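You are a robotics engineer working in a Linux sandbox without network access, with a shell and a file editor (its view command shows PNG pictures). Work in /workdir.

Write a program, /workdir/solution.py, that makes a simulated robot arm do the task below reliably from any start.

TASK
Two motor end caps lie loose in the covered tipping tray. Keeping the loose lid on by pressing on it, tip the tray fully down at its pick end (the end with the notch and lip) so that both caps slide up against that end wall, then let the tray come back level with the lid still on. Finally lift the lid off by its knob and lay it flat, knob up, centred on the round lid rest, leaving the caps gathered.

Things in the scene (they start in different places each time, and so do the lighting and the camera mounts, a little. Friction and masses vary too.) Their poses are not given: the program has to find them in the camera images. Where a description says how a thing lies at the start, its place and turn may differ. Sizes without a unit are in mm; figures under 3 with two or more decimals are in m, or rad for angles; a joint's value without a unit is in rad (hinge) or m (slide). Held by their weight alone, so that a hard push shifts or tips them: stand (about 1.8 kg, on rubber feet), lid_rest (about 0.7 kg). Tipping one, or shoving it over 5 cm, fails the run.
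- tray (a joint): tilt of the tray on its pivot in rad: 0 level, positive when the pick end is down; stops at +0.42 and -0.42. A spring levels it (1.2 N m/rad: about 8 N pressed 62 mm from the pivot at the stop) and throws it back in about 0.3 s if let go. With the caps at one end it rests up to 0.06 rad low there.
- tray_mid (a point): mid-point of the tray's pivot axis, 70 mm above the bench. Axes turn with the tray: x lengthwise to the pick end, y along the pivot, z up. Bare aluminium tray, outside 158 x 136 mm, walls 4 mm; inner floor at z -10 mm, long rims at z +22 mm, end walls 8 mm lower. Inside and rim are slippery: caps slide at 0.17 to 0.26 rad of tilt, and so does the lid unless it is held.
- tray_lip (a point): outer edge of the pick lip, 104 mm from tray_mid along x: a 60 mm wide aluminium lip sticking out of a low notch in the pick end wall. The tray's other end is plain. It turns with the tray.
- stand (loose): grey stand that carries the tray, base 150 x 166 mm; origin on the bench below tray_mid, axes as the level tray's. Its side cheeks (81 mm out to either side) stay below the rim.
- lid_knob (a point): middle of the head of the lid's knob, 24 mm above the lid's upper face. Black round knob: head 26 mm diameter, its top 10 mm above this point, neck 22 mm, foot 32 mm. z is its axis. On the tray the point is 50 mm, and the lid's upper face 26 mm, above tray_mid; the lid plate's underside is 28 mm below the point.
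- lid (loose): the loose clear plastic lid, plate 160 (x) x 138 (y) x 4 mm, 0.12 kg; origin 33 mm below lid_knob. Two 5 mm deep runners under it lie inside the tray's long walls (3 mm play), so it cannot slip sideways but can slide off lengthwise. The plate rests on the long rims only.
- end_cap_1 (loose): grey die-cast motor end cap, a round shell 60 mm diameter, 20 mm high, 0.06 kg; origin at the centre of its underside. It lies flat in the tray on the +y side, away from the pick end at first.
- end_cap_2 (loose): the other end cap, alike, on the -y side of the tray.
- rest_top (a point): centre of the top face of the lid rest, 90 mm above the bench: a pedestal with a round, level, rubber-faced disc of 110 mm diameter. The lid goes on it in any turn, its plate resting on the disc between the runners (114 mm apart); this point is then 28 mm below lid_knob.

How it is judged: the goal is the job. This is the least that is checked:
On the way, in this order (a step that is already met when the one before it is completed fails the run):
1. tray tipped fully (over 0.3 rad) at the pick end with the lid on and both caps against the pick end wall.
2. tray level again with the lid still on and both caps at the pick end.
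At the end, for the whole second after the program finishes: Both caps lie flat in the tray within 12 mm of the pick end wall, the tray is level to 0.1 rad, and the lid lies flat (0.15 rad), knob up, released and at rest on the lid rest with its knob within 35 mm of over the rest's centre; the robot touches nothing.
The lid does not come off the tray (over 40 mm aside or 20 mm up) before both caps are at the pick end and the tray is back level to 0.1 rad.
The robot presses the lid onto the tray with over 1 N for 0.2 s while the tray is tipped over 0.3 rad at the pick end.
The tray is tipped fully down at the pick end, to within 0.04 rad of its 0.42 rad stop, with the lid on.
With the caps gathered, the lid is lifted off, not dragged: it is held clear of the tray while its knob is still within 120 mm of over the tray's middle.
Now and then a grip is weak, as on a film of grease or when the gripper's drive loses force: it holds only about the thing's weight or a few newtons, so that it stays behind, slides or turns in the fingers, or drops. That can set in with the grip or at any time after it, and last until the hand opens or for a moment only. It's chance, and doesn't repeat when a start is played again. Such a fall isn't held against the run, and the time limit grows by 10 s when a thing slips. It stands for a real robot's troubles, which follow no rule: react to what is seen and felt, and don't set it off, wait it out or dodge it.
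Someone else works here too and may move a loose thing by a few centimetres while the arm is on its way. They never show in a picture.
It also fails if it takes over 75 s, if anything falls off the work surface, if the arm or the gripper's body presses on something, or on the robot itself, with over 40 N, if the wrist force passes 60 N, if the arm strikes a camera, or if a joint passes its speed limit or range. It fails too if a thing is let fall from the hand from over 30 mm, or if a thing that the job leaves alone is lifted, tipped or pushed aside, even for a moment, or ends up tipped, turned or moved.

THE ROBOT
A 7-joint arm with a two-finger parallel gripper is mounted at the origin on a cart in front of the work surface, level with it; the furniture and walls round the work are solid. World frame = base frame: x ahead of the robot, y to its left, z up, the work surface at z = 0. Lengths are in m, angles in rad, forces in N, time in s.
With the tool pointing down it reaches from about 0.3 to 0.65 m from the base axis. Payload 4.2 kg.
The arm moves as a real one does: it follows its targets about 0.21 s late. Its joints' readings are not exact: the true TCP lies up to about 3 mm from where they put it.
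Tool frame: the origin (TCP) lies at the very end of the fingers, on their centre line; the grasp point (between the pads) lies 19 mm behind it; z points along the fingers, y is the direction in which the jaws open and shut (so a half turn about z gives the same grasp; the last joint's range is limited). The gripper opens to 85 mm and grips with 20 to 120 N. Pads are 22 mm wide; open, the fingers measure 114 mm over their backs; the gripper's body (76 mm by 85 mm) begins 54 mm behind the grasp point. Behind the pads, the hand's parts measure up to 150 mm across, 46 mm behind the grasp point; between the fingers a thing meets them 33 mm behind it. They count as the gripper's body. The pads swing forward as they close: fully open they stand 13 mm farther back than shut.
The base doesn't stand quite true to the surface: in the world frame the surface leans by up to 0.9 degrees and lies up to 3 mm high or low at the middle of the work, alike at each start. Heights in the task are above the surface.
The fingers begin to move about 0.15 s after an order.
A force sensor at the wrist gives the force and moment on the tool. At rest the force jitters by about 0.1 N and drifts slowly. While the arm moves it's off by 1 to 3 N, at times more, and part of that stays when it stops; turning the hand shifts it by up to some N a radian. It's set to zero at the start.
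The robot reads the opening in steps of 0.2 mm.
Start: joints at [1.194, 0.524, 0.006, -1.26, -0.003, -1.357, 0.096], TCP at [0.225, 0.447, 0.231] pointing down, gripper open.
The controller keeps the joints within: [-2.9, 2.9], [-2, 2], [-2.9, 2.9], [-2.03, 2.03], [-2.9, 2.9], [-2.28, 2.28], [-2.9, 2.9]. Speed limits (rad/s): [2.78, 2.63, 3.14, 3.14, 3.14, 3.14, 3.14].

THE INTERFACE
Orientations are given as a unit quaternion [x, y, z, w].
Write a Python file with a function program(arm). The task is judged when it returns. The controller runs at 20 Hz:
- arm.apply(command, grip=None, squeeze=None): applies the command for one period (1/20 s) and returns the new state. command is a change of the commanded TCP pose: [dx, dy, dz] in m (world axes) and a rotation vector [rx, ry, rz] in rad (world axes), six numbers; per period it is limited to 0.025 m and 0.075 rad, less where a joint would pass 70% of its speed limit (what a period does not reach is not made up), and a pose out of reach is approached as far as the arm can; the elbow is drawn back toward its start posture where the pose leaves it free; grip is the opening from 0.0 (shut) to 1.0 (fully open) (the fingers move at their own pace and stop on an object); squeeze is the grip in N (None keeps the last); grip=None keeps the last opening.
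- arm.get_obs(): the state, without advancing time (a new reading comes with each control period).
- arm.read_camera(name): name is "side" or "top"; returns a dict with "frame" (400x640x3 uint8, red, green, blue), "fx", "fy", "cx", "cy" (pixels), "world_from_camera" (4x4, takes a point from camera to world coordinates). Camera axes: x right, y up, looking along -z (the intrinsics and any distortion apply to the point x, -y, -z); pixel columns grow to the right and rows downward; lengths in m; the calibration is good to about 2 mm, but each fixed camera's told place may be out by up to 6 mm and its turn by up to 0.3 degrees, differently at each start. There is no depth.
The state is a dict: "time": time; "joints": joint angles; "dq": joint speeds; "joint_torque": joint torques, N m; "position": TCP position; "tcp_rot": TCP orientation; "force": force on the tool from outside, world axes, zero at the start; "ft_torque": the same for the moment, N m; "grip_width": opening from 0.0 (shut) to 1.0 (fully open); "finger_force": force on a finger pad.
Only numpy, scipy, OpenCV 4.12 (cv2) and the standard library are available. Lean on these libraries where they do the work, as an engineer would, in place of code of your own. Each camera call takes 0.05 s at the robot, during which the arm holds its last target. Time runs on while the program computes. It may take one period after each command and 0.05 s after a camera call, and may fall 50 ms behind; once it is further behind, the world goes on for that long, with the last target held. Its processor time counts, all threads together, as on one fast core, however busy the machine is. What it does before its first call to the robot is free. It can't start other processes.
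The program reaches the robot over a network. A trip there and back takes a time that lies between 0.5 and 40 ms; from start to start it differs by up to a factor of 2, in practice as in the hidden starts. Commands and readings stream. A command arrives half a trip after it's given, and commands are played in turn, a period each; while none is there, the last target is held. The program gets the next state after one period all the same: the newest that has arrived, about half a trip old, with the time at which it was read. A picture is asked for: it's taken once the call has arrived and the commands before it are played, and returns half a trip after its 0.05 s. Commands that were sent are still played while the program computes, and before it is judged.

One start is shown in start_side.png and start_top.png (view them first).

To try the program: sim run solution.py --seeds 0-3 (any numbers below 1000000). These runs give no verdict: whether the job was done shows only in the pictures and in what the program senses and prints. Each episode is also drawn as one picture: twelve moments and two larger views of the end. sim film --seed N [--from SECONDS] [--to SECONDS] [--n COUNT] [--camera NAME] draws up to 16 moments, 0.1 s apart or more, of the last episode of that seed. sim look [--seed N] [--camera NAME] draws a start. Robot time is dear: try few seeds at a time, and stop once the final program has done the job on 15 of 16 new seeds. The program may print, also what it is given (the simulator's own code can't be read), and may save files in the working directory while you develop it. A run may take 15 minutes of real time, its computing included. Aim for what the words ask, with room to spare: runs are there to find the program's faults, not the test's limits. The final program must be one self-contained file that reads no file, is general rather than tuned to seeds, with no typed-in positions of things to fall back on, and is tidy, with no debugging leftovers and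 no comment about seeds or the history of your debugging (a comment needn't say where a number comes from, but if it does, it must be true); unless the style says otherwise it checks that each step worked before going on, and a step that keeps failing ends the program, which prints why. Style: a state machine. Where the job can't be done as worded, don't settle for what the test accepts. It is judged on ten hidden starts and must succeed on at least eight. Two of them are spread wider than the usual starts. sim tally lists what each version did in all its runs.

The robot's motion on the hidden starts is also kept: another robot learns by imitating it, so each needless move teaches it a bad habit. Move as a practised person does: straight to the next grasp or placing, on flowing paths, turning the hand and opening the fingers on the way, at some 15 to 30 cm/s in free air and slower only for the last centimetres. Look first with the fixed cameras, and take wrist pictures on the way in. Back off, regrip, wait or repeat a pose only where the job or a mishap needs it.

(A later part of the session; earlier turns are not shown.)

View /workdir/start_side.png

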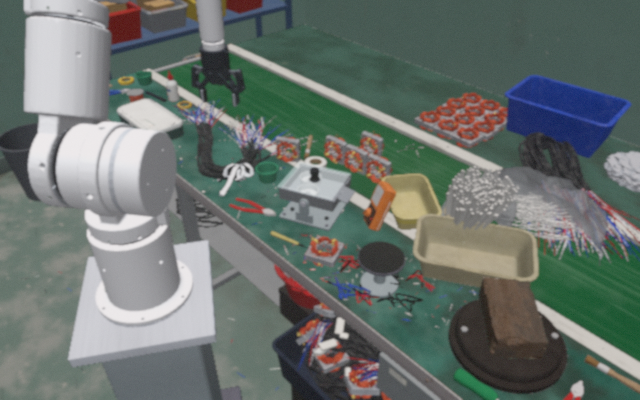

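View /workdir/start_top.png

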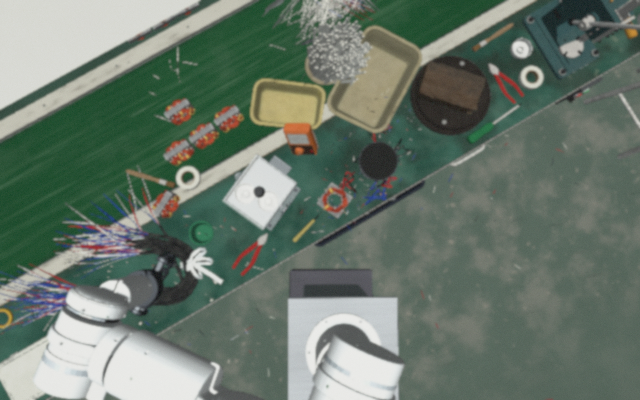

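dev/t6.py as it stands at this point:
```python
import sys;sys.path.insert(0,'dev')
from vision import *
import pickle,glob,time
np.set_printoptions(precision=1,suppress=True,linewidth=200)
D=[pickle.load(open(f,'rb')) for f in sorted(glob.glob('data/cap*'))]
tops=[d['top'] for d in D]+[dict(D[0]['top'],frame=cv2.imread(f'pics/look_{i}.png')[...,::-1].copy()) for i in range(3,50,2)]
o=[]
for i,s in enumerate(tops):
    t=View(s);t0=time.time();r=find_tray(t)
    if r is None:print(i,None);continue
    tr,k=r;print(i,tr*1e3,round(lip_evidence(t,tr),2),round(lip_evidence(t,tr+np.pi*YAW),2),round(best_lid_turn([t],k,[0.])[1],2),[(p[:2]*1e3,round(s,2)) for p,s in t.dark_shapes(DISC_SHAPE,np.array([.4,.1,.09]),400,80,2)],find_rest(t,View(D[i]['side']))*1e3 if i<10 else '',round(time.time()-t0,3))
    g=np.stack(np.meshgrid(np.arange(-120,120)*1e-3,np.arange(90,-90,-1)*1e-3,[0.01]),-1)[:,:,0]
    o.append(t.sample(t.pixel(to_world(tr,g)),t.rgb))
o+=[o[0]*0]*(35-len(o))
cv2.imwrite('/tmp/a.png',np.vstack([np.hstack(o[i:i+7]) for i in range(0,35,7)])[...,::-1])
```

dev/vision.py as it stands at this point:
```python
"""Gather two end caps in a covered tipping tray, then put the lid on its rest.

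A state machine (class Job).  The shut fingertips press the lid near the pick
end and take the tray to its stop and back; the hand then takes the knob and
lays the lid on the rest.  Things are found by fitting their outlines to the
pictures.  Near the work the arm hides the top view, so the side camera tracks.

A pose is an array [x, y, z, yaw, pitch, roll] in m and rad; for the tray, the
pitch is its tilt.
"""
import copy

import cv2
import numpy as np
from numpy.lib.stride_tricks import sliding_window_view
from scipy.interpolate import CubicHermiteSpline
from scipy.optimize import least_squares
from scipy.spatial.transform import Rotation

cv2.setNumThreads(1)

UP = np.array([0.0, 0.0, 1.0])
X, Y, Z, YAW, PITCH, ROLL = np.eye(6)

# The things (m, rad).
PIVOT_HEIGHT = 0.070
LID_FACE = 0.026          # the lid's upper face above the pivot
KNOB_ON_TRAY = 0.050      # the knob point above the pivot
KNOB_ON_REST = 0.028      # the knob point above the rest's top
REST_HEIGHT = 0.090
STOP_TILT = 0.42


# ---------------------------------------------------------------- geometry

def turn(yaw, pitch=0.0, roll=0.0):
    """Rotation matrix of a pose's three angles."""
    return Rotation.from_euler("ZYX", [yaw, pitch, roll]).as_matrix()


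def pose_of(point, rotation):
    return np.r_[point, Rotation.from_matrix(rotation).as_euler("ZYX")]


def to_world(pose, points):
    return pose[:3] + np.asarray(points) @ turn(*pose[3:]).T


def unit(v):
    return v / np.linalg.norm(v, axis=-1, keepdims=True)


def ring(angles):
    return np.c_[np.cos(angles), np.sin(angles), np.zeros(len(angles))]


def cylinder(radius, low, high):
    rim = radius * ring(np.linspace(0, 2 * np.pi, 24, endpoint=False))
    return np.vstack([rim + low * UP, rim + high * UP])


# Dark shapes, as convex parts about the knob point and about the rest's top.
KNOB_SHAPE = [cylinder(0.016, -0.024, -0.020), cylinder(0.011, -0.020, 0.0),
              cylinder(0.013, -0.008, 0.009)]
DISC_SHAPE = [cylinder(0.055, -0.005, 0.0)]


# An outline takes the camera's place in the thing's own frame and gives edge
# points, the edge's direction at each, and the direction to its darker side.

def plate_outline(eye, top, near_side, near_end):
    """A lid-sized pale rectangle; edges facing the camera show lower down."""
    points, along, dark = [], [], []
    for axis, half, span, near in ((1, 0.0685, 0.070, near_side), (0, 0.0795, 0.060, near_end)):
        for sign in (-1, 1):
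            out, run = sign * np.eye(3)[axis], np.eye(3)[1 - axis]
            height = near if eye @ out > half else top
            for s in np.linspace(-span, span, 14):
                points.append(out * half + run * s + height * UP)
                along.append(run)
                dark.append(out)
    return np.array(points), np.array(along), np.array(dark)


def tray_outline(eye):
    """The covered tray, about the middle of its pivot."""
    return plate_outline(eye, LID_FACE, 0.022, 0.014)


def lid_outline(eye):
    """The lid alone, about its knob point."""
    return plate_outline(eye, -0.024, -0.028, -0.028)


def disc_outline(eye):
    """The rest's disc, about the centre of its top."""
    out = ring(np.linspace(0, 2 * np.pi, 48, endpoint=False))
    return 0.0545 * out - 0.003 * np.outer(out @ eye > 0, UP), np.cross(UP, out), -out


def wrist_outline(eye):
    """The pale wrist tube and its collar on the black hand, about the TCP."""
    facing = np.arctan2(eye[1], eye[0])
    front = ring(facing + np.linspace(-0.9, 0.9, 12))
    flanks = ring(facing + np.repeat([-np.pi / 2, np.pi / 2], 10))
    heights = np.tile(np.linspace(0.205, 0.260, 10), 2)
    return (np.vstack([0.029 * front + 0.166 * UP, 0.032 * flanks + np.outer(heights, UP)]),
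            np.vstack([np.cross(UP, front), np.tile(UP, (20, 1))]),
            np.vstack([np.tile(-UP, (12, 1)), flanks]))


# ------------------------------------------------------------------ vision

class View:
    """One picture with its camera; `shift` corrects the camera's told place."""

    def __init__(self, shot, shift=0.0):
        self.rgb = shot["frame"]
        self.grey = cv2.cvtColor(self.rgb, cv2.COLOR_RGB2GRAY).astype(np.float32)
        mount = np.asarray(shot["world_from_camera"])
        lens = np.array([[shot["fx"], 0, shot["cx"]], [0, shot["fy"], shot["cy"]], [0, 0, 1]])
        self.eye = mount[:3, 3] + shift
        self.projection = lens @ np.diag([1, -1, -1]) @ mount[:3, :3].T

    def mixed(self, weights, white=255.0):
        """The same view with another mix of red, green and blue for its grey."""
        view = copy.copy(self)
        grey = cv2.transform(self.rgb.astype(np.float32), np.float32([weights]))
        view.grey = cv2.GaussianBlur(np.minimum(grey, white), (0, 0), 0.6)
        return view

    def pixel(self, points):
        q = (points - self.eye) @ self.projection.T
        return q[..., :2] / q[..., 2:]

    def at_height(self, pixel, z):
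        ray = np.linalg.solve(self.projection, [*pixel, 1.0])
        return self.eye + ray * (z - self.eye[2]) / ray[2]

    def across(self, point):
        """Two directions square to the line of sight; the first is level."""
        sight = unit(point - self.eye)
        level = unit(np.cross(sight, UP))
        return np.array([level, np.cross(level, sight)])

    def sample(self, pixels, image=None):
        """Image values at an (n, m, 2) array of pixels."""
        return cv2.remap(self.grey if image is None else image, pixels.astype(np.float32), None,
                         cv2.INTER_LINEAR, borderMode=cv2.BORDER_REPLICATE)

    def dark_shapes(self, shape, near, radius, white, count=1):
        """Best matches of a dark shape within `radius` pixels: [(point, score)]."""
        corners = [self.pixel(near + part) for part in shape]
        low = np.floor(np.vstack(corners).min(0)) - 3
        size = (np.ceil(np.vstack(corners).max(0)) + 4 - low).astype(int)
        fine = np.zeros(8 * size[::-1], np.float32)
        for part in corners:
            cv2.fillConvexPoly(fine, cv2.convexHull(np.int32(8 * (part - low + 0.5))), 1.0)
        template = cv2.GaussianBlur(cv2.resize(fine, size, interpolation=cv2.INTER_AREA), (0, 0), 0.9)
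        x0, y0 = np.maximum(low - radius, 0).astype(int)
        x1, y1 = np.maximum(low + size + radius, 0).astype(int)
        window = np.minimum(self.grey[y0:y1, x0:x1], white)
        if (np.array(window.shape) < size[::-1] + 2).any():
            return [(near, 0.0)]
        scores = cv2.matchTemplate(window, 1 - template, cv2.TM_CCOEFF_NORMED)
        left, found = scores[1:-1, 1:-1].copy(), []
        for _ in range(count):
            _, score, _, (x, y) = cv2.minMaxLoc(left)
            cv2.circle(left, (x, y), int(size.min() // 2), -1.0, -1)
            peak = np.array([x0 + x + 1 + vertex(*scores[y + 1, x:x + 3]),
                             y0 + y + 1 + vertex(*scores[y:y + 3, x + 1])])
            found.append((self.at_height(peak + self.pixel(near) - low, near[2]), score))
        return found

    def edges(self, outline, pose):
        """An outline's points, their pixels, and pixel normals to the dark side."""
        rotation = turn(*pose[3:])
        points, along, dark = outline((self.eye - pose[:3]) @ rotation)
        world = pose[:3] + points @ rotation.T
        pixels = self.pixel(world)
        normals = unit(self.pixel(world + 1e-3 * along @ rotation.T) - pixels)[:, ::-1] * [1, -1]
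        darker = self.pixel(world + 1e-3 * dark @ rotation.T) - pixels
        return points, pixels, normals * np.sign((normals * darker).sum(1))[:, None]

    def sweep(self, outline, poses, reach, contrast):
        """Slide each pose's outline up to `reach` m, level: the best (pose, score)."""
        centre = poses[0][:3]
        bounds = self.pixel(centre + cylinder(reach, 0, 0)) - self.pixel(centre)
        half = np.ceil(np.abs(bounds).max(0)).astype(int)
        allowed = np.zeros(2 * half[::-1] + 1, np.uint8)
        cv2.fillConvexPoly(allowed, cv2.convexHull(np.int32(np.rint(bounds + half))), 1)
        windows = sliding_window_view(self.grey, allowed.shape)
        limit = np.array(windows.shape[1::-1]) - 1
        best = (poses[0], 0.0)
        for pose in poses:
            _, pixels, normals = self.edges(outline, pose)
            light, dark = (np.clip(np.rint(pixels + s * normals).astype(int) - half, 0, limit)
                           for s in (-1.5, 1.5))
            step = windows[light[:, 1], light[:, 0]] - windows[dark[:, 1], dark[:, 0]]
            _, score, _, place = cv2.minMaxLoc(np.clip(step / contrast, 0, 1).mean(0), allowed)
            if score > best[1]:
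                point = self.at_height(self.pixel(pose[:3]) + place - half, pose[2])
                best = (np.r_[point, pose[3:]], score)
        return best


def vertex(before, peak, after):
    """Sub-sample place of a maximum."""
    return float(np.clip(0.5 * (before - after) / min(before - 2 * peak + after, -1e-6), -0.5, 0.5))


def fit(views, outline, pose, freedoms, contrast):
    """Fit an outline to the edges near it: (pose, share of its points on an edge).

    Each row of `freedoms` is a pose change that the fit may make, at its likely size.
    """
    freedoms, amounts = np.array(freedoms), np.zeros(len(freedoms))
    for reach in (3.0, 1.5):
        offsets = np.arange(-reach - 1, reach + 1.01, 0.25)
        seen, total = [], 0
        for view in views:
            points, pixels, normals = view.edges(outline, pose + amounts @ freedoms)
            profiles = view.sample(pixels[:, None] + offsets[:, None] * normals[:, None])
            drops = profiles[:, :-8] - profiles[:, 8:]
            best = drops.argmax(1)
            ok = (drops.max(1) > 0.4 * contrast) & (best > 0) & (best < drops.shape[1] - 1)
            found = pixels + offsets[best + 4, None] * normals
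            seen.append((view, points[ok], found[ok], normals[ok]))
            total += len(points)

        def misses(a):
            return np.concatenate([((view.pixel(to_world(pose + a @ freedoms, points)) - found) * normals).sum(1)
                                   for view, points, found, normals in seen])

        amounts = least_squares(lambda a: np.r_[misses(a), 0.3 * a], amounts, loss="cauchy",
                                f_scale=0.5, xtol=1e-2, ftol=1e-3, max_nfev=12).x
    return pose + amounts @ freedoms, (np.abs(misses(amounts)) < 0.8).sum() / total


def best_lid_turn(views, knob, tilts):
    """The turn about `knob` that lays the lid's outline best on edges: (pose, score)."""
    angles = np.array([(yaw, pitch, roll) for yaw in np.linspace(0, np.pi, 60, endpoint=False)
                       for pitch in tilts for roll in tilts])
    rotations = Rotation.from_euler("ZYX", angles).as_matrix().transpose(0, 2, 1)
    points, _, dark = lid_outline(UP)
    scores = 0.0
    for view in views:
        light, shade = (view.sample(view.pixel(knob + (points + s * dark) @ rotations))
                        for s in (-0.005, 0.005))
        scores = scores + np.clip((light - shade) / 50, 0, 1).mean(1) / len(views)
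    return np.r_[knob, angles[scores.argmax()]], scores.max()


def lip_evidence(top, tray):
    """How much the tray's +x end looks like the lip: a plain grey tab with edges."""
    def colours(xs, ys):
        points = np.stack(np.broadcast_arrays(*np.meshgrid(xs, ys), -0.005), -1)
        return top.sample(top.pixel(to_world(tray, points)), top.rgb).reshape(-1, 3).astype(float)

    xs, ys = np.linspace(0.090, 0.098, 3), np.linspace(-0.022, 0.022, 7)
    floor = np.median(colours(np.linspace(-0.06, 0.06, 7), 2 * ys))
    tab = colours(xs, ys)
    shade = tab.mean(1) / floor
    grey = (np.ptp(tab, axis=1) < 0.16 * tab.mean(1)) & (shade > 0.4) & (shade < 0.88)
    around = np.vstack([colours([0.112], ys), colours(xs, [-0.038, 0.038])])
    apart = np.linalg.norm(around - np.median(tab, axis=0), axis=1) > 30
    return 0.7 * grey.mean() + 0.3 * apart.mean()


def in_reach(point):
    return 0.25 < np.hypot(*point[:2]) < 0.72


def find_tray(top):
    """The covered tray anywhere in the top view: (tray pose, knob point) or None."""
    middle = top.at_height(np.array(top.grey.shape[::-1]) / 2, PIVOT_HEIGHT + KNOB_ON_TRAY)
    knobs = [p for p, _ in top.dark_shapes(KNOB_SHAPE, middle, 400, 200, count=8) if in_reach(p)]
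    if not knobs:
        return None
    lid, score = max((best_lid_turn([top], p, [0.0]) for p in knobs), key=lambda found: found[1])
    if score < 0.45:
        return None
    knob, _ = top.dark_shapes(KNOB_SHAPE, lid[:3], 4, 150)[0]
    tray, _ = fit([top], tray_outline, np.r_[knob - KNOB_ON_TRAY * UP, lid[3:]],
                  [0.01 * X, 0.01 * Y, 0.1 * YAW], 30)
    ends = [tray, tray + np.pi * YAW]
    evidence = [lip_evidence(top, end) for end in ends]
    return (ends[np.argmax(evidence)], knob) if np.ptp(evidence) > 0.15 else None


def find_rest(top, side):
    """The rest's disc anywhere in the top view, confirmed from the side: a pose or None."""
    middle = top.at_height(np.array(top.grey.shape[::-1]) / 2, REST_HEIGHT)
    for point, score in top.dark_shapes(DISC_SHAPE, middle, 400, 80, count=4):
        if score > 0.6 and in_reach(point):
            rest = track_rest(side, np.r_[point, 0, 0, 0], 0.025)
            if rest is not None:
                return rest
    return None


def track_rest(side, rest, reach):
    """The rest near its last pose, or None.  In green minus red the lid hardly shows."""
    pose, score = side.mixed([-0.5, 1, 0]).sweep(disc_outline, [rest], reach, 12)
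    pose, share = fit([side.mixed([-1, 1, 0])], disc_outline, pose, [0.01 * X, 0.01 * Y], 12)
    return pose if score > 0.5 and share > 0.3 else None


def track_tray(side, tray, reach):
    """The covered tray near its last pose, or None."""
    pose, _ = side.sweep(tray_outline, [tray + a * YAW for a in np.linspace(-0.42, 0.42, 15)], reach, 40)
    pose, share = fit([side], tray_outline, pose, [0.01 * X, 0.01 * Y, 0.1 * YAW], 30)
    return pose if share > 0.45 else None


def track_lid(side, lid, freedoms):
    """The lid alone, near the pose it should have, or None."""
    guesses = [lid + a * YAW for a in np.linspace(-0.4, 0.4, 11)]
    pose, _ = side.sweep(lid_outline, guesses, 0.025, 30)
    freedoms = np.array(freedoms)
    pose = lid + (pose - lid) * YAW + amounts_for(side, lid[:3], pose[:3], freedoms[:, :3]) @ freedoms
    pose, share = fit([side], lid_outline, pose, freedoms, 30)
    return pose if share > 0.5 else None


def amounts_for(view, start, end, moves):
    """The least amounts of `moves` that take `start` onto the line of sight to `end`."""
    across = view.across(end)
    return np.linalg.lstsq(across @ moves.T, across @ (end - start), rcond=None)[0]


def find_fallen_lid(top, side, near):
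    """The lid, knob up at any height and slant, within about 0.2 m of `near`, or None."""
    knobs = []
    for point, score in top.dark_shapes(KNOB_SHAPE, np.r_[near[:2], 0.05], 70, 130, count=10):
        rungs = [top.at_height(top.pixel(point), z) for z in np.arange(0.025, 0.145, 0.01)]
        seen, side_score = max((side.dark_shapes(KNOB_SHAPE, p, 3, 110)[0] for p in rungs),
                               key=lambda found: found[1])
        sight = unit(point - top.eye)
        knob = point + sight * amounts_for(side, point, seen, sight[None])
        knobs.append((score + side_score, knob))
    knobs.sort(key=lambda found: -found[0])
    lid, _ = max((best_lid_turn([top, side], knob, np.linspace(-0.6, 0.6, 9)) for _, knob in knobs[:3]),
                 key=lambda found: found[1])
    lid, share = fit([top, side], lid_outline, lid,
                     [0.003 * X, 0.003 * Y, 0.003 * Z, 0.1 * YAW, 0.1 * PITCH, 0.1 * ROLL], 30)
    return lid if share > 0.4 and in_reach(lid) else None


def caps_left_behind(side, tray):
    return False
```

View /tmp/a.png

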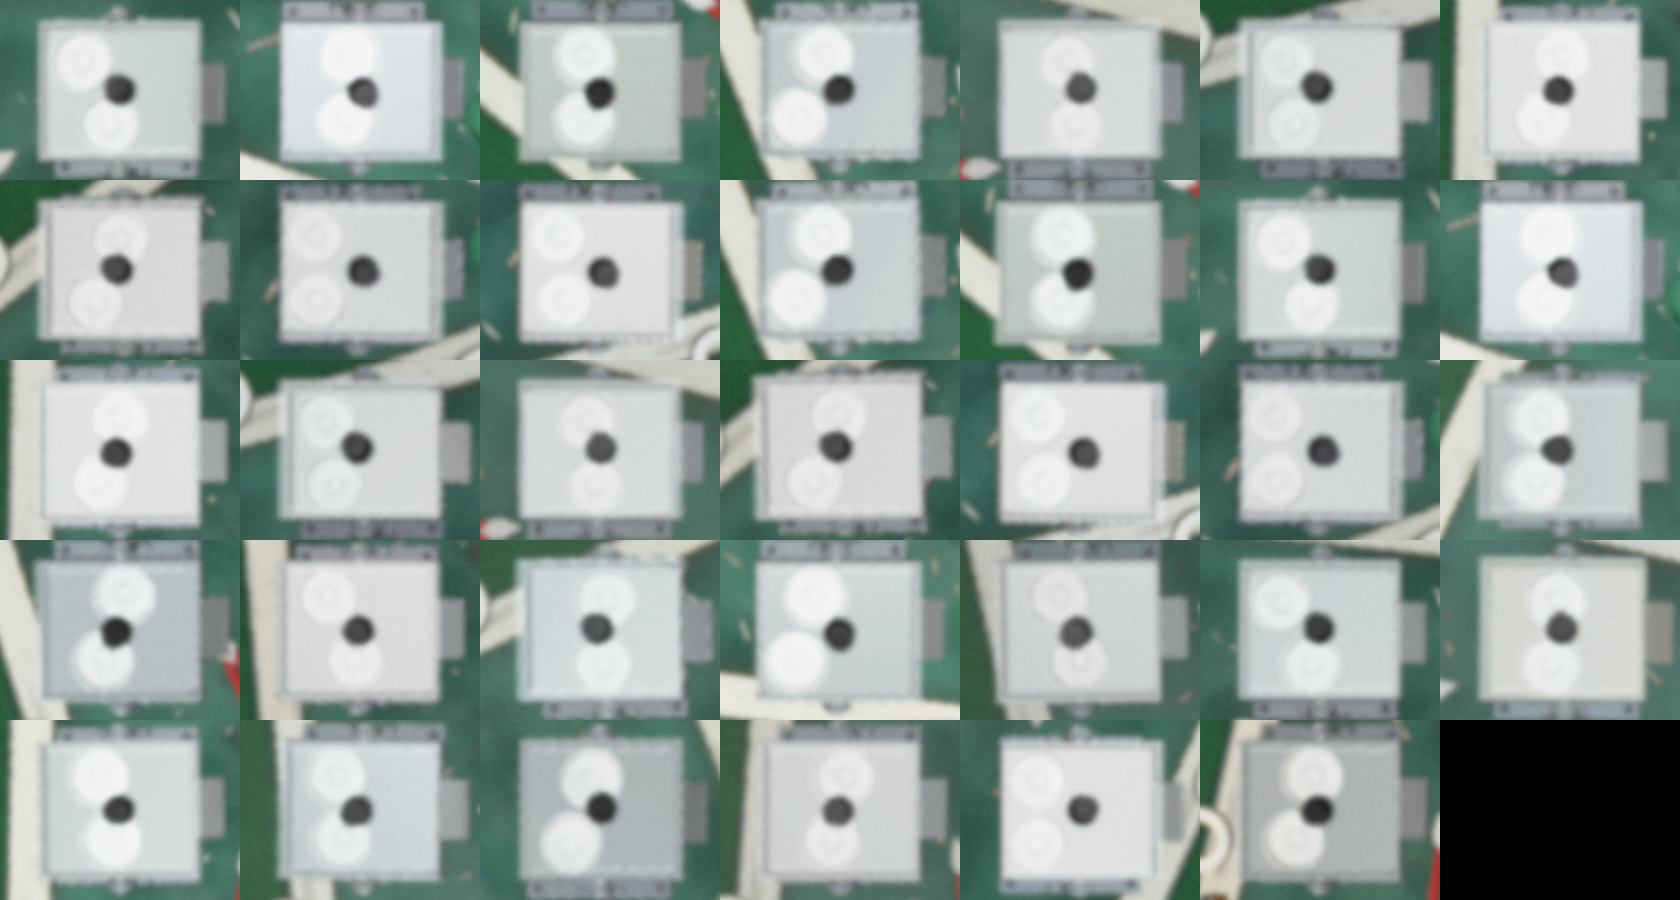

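```bash
cd /workdir; python3 - <<'E'
s=open('dev/vision.py').read()
s=s.replace('''    around = np.vstack([colours([0.112], ys), colours(xs, [-0.038, 0.038])])
    apart = np.linalg.norm(around - np.median(tab, axis=0), axis=1) > 30
    return 0.7 * grey.mean() + 0.3 * apart.mean()
''','''    around = (colours([0.112], ys), colours(xs, [-0.038]), colours(xs, [0.038]))
    apart = [np.mean(np.linalg.norm(c - np.median(tab, axis=0), axis=1) > 30) for c in around]
    lane_x, lane_y = np.linspace(0.02, 0.055, 8), [-0.04, -0.03, 0.03, 0.04]
    caps_away = colours(-lane_x, lane_y).mean() - colours(lane_x, lane_y).mean()
    return 0.5 * grey.mean() + 0.3 * np.mean(apart) + 0.1 * (1 + np.clip(caps_away / 4, -1, 1))
''').replace('''"""How much the tray's +x end looks like the lip: a plain grey tab with edges."""''','''"""How much the +x end looks like the pick end: a grey tab, and the pale caps elsewhere."""''')
open('dev/vision.py','w').write(s)
E
python3 dev/t6.py | sed 's/.*0\. \] \([0-9.]* [0-9.]*\) [0-9.]* \[(.*/\1/' | tr '\n' '|'; cat dev/vision.py dev/motion.py dev/rec.py > dev/x.py; sim run dev/x.py --seeds 2-5
```

```text
1.0 0.0|1.0 0.0|0.99 0.29|1.0 0.21|1.0 0.0|1.0 0.21|0.99 0.11|1.0 0.55|1.0 0.06|1.0 0.02|1.0 0.14|0.99 0.22|1.0 0.0|1.0 0.0|1.0 0.1|1.0 0.21|1.0 0.0|1.0 0.36|1.0 0.02|1.0 0.02|1.0 0.17|1.0 0.1|1.0 0.1|0.8 0.51|1.0 0.18|1.0 0.61|1.0 0.02|0.9 0.03|1.0 0.1|1.0 0.0|1.0 0.0|0.98 0.37|1.0 0.0|0.99 0.14|seed 2: stopped at 16.91 s: the force at the wrist passed 60 N (16.91 s)
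  peaks (forces smoothed over 0.04 s; joint_speed as a share of its limit): {'wrist_N': 65.97, 'joint_speed': 0.44}; upsets: ['lid_rest was moved 19 mm at 9.2 s']
  printed:
    survey [ 406.2  275.1   70.  5156.5  -30.     0. ] [-1.1 -1.  -0.   0.6  0.   0. ] [ 559.1 -170.6   90.     0.     0.     0. ] [ 3.1 -0.  49.9]
    approach 1.79 [0.  0.2 0.  2.5 0.  0. ]
    stop 4.47 level 97.61 touch 96.03 travel 25.89 27.57 14.23
    hold 0.37 0.71 14.19
    calib [-4.2 -7.  -4.6] 1.0 [-2.9 -9.1] -2.51 -1.58
    level 5.84 [ -2.9   0.2   0.    0.  133.9   0. ] 0.1 0.64 [-2.4 -4.2  0. ] 0.59 0.0
    close 7.22 24.14 38.47 [-0.1 -1.  13.4]
    sight 9.43 [17.  -9.3] [  2.2 -11.4   5.1 -11.1  -9.8   0. ]
    sight 10.16 [-0.6 -0.4] [-3.2  2.8  2.9 11.8 33.3  0. ]
    contact 10.33 [-2.6  2.8 14.1] 106.7 9.13
    sight 10.38 [-0.2  0.5] [ 1.3  1.5 -0.4  4.  16.2  0. ]
    miss 2.32
    release: the hand ran into something; going on with find_lid
    seat [ 6.8 14.2  0. ] 0.87 0.8 [0.4 1.9 0.  8.  0.  0. ]
    found 11.61 [ 577.9 -172.6  113.4 1143.5    0.     0. ]
    close: the hand ran into something; going on with find_lid
    seat [ 8.2 13.1  0. ] 0.86 0.82 [ 0.8  2.1  0.  17.4  0.   0. ]
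    found 14.19 [ 579.3 -173.7  113.4 1164.8    0.     0. ]
    close 15.68 24.88 34.4 [ 0.4  8.7 25.6]
    sight 16.07 [ 2.3 -2.5] [ -2.4 -12.7  14.  -21.8  20.1   0. ]
    /workdir/data/r_20546630_1835.pkl
seed 3: ran (13.22 s)
  peaks (forces smoothed over 0.04 s; joint_speed as a share of its limit): {'wrist_N': 48.02, 'joint_speed': 0.45}; upsets: ['lid_rest was moved 25 mm at 8.2 s']
  printed:
    survey [ 394.5  301.8   70.  2489.1  -30.     0. ] [ 1.2  1.4 -0.  55.8  0.   0. ] [ 571.1 -171.9   90.     0.     0.     0. ] [ 2.2  3.  50. ]
    approach 1.83 [-0.2  0.2  0.  -0.5  0.   0. ]
    stop 3.85 level 97.61 touch 93.36 travel 25.89 23.97 19.08
    hold 0.42 0.54 13.48
    calib [-3.  -1.4 -3.1] 1.0 [-2.9 -3.9] -1.7 -4.25
    level 5.22 [ -1.5   0.6   0.    0.  123.4   0. ] 0.09 0.57 [-1.5  2.1  0. ] 0.78 0.0
    close 6.69 24.14 38.33 [ 1.6  6.6 15.2]
    sight 9.04 [-11.5  21.7] [ -0.2  -2.1  -2.  -71.4  48.3   0. ]
    sight 9.81 [-0.5 -0.5] [-2.6  3.8  2.8  6.4  9.   0. ]
    contact 10.57 [1.4 0.1 8.5] 109.64 2.59
    sight 10.62 [-0.5 -0.1] [ 1.   0.5 -0.6  7.6 15.2  0. ]
    miss 2.1
    release: the hand ran into something; going on with find_lid
    seat [4.9 5.5 0. ] 0.93 0.7 [  0.8   1.8   0.  -55.4   0.    0. ]
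    found 11.85 [ 560.5 -146.6  114.9 1142.1    0.     0. ]
    Done: the tray was tipped to its stop and the lid lies on its rest.
    /workdir/data/r_20533071_1837.pkl
seed 4: ran (16.37 s)
  peaks (forces smoothed over 0.04 s; joint_speed as a share of its limit): {'wrist_N': 42.08, 'joint_speed': 0.33}
  printed:
    survey [ 467.1  247.9   70.  3718.6  -30.     0. ] [ 1.7 -0.1 -0.  34.5  0.   0. ] [ 512.5 -140.3   90.     0.     0.     0. ] [ 4.2 -0.1 49.9]
    approach 1.73 [-0.1  0.   0.   5.5  0.   0. ]
    stop 4.19 level 97.61 touch 95.47 travel 25.89 26.54 10.45
    hold 0.38 0.8 26.88
    calib [ 0.2 -4.6 -4. ] 1.0 [ 1.  -6.4] -2.97 -2.14
    level: the hand ran into something; going on with approach
    approach 5.71 [-5.8 -2.9 -0.  69.   0.   0. ]
    stop 8.18 level 93.62 touch 91.53 travel 25.89 25.82 10.25
    hold 0.3 0.54 17.56
    calib [ 1.6  1.  -1.6] 1.0 [ 1.4 -0.4] -2.41 -2.09
    level 9.54 [ 1.3  1.6  0.   0.  41.   0. ] 0.01 0.66 [-1.   0.5  0. ] 0.35 0.0
    close 11.01 24.39 38.66 [-2.3  0.4  9.5]
    sight 12.91 [ 0.5 -0. ] [   2.2   -4.     0.5 -110.1  -18.5    0. ]
    sight 13.52 [-0.5 -0.4] [-3.1  1.7  4.1  8.8  7.5  0. ]
    contact 13.98 [-2.4  2.7 10.5] 105.39 2.25
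    sight 14.03 [0.3 0.4] [-0.2 -1.1  1.  -9.4 23.   0. ]
    miss 1.93
    final 15.0 (array([   0. ,   -1.3,   39.4, 1181.7,   27.1,    4.5]), np.float64(0.5315409815798752))
    Done: the tray was tipped to its stop and the lid lies on its rest.
    /workdir/data/r_20538543_1838.pkl
seed 5: ran (13.07 s)
  peaks (forces smoothed over 0.04 s; joint_speed as a share of its limit): {'wrist_N': 37.73, 'joint_speed': 0.35}
  printed:
    survey [ 475.6  286.    70.  4957.9  -30.     0. ] [-0.2  3.1 -0.   4.8  0.   0. ] [559.4 -24.7  90.    0.    0.    0. ] [ 3.8 -0.8 49.9]
    approach 1.98 [ 0.1 -0.2  0.  -2.6  0.   0. ]
    stop 4.4 level 97.61 touch 97.98 travel 25.89 25.66 13.12
    hold 0.48 0.57 16.03
    calib [-1.3 -8.7 -2.7] 0.88 [ 0.7 -8.2] 0.94 0.37
    level 5.77 [ -1.4  -0.1   0.    0.  158.6   0. ] 0.13 0.62 [-6.9 15.   0. ] 0.42 0.0
    close 7.08 23.39 38.28 [-0.4 -0.9  3.4]
    sight 8.73 [0.  0.6] [ 2.4 -2.3 -0.1 -9.8  4.2  0. ]
    sight 9.35 [-0.  -0.6] [-1.8  1.7  3.9 13.  -0.4  0. ]
    contact 10.38 [0.3 0.3 7.9] 106.38 2.21
    sight 10.43 [0.1 0. ] [-1.8 -7.6  7.5 -4.6 13.1  0. ]
    miss 1.05
    release: the hand ran into something; going on with find_lid
    seat [3.7 6.4 0. ] 0.87 0.73 [ 0.9  2.4 -0.  14.   0.   0. ]
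    found 11.69 [ 561.9  -27.   115.3 1237.9    0.     0. ]
    Done: the tray was tipped to its stop and the lid lies on its rest.
    /workdir/data/r_20535991_1839.pkl
seed 2 drawn, picture: /workdir/pics/film_17_2.png
seed 3 drawn, picture: /workdir/pics/film_17_3.png
seed 4 drawn, picture: /workdir/pics/film_17_4.png
seed 5 drawn, picture: /workdir/pics/film_17_5.png
4 run
```

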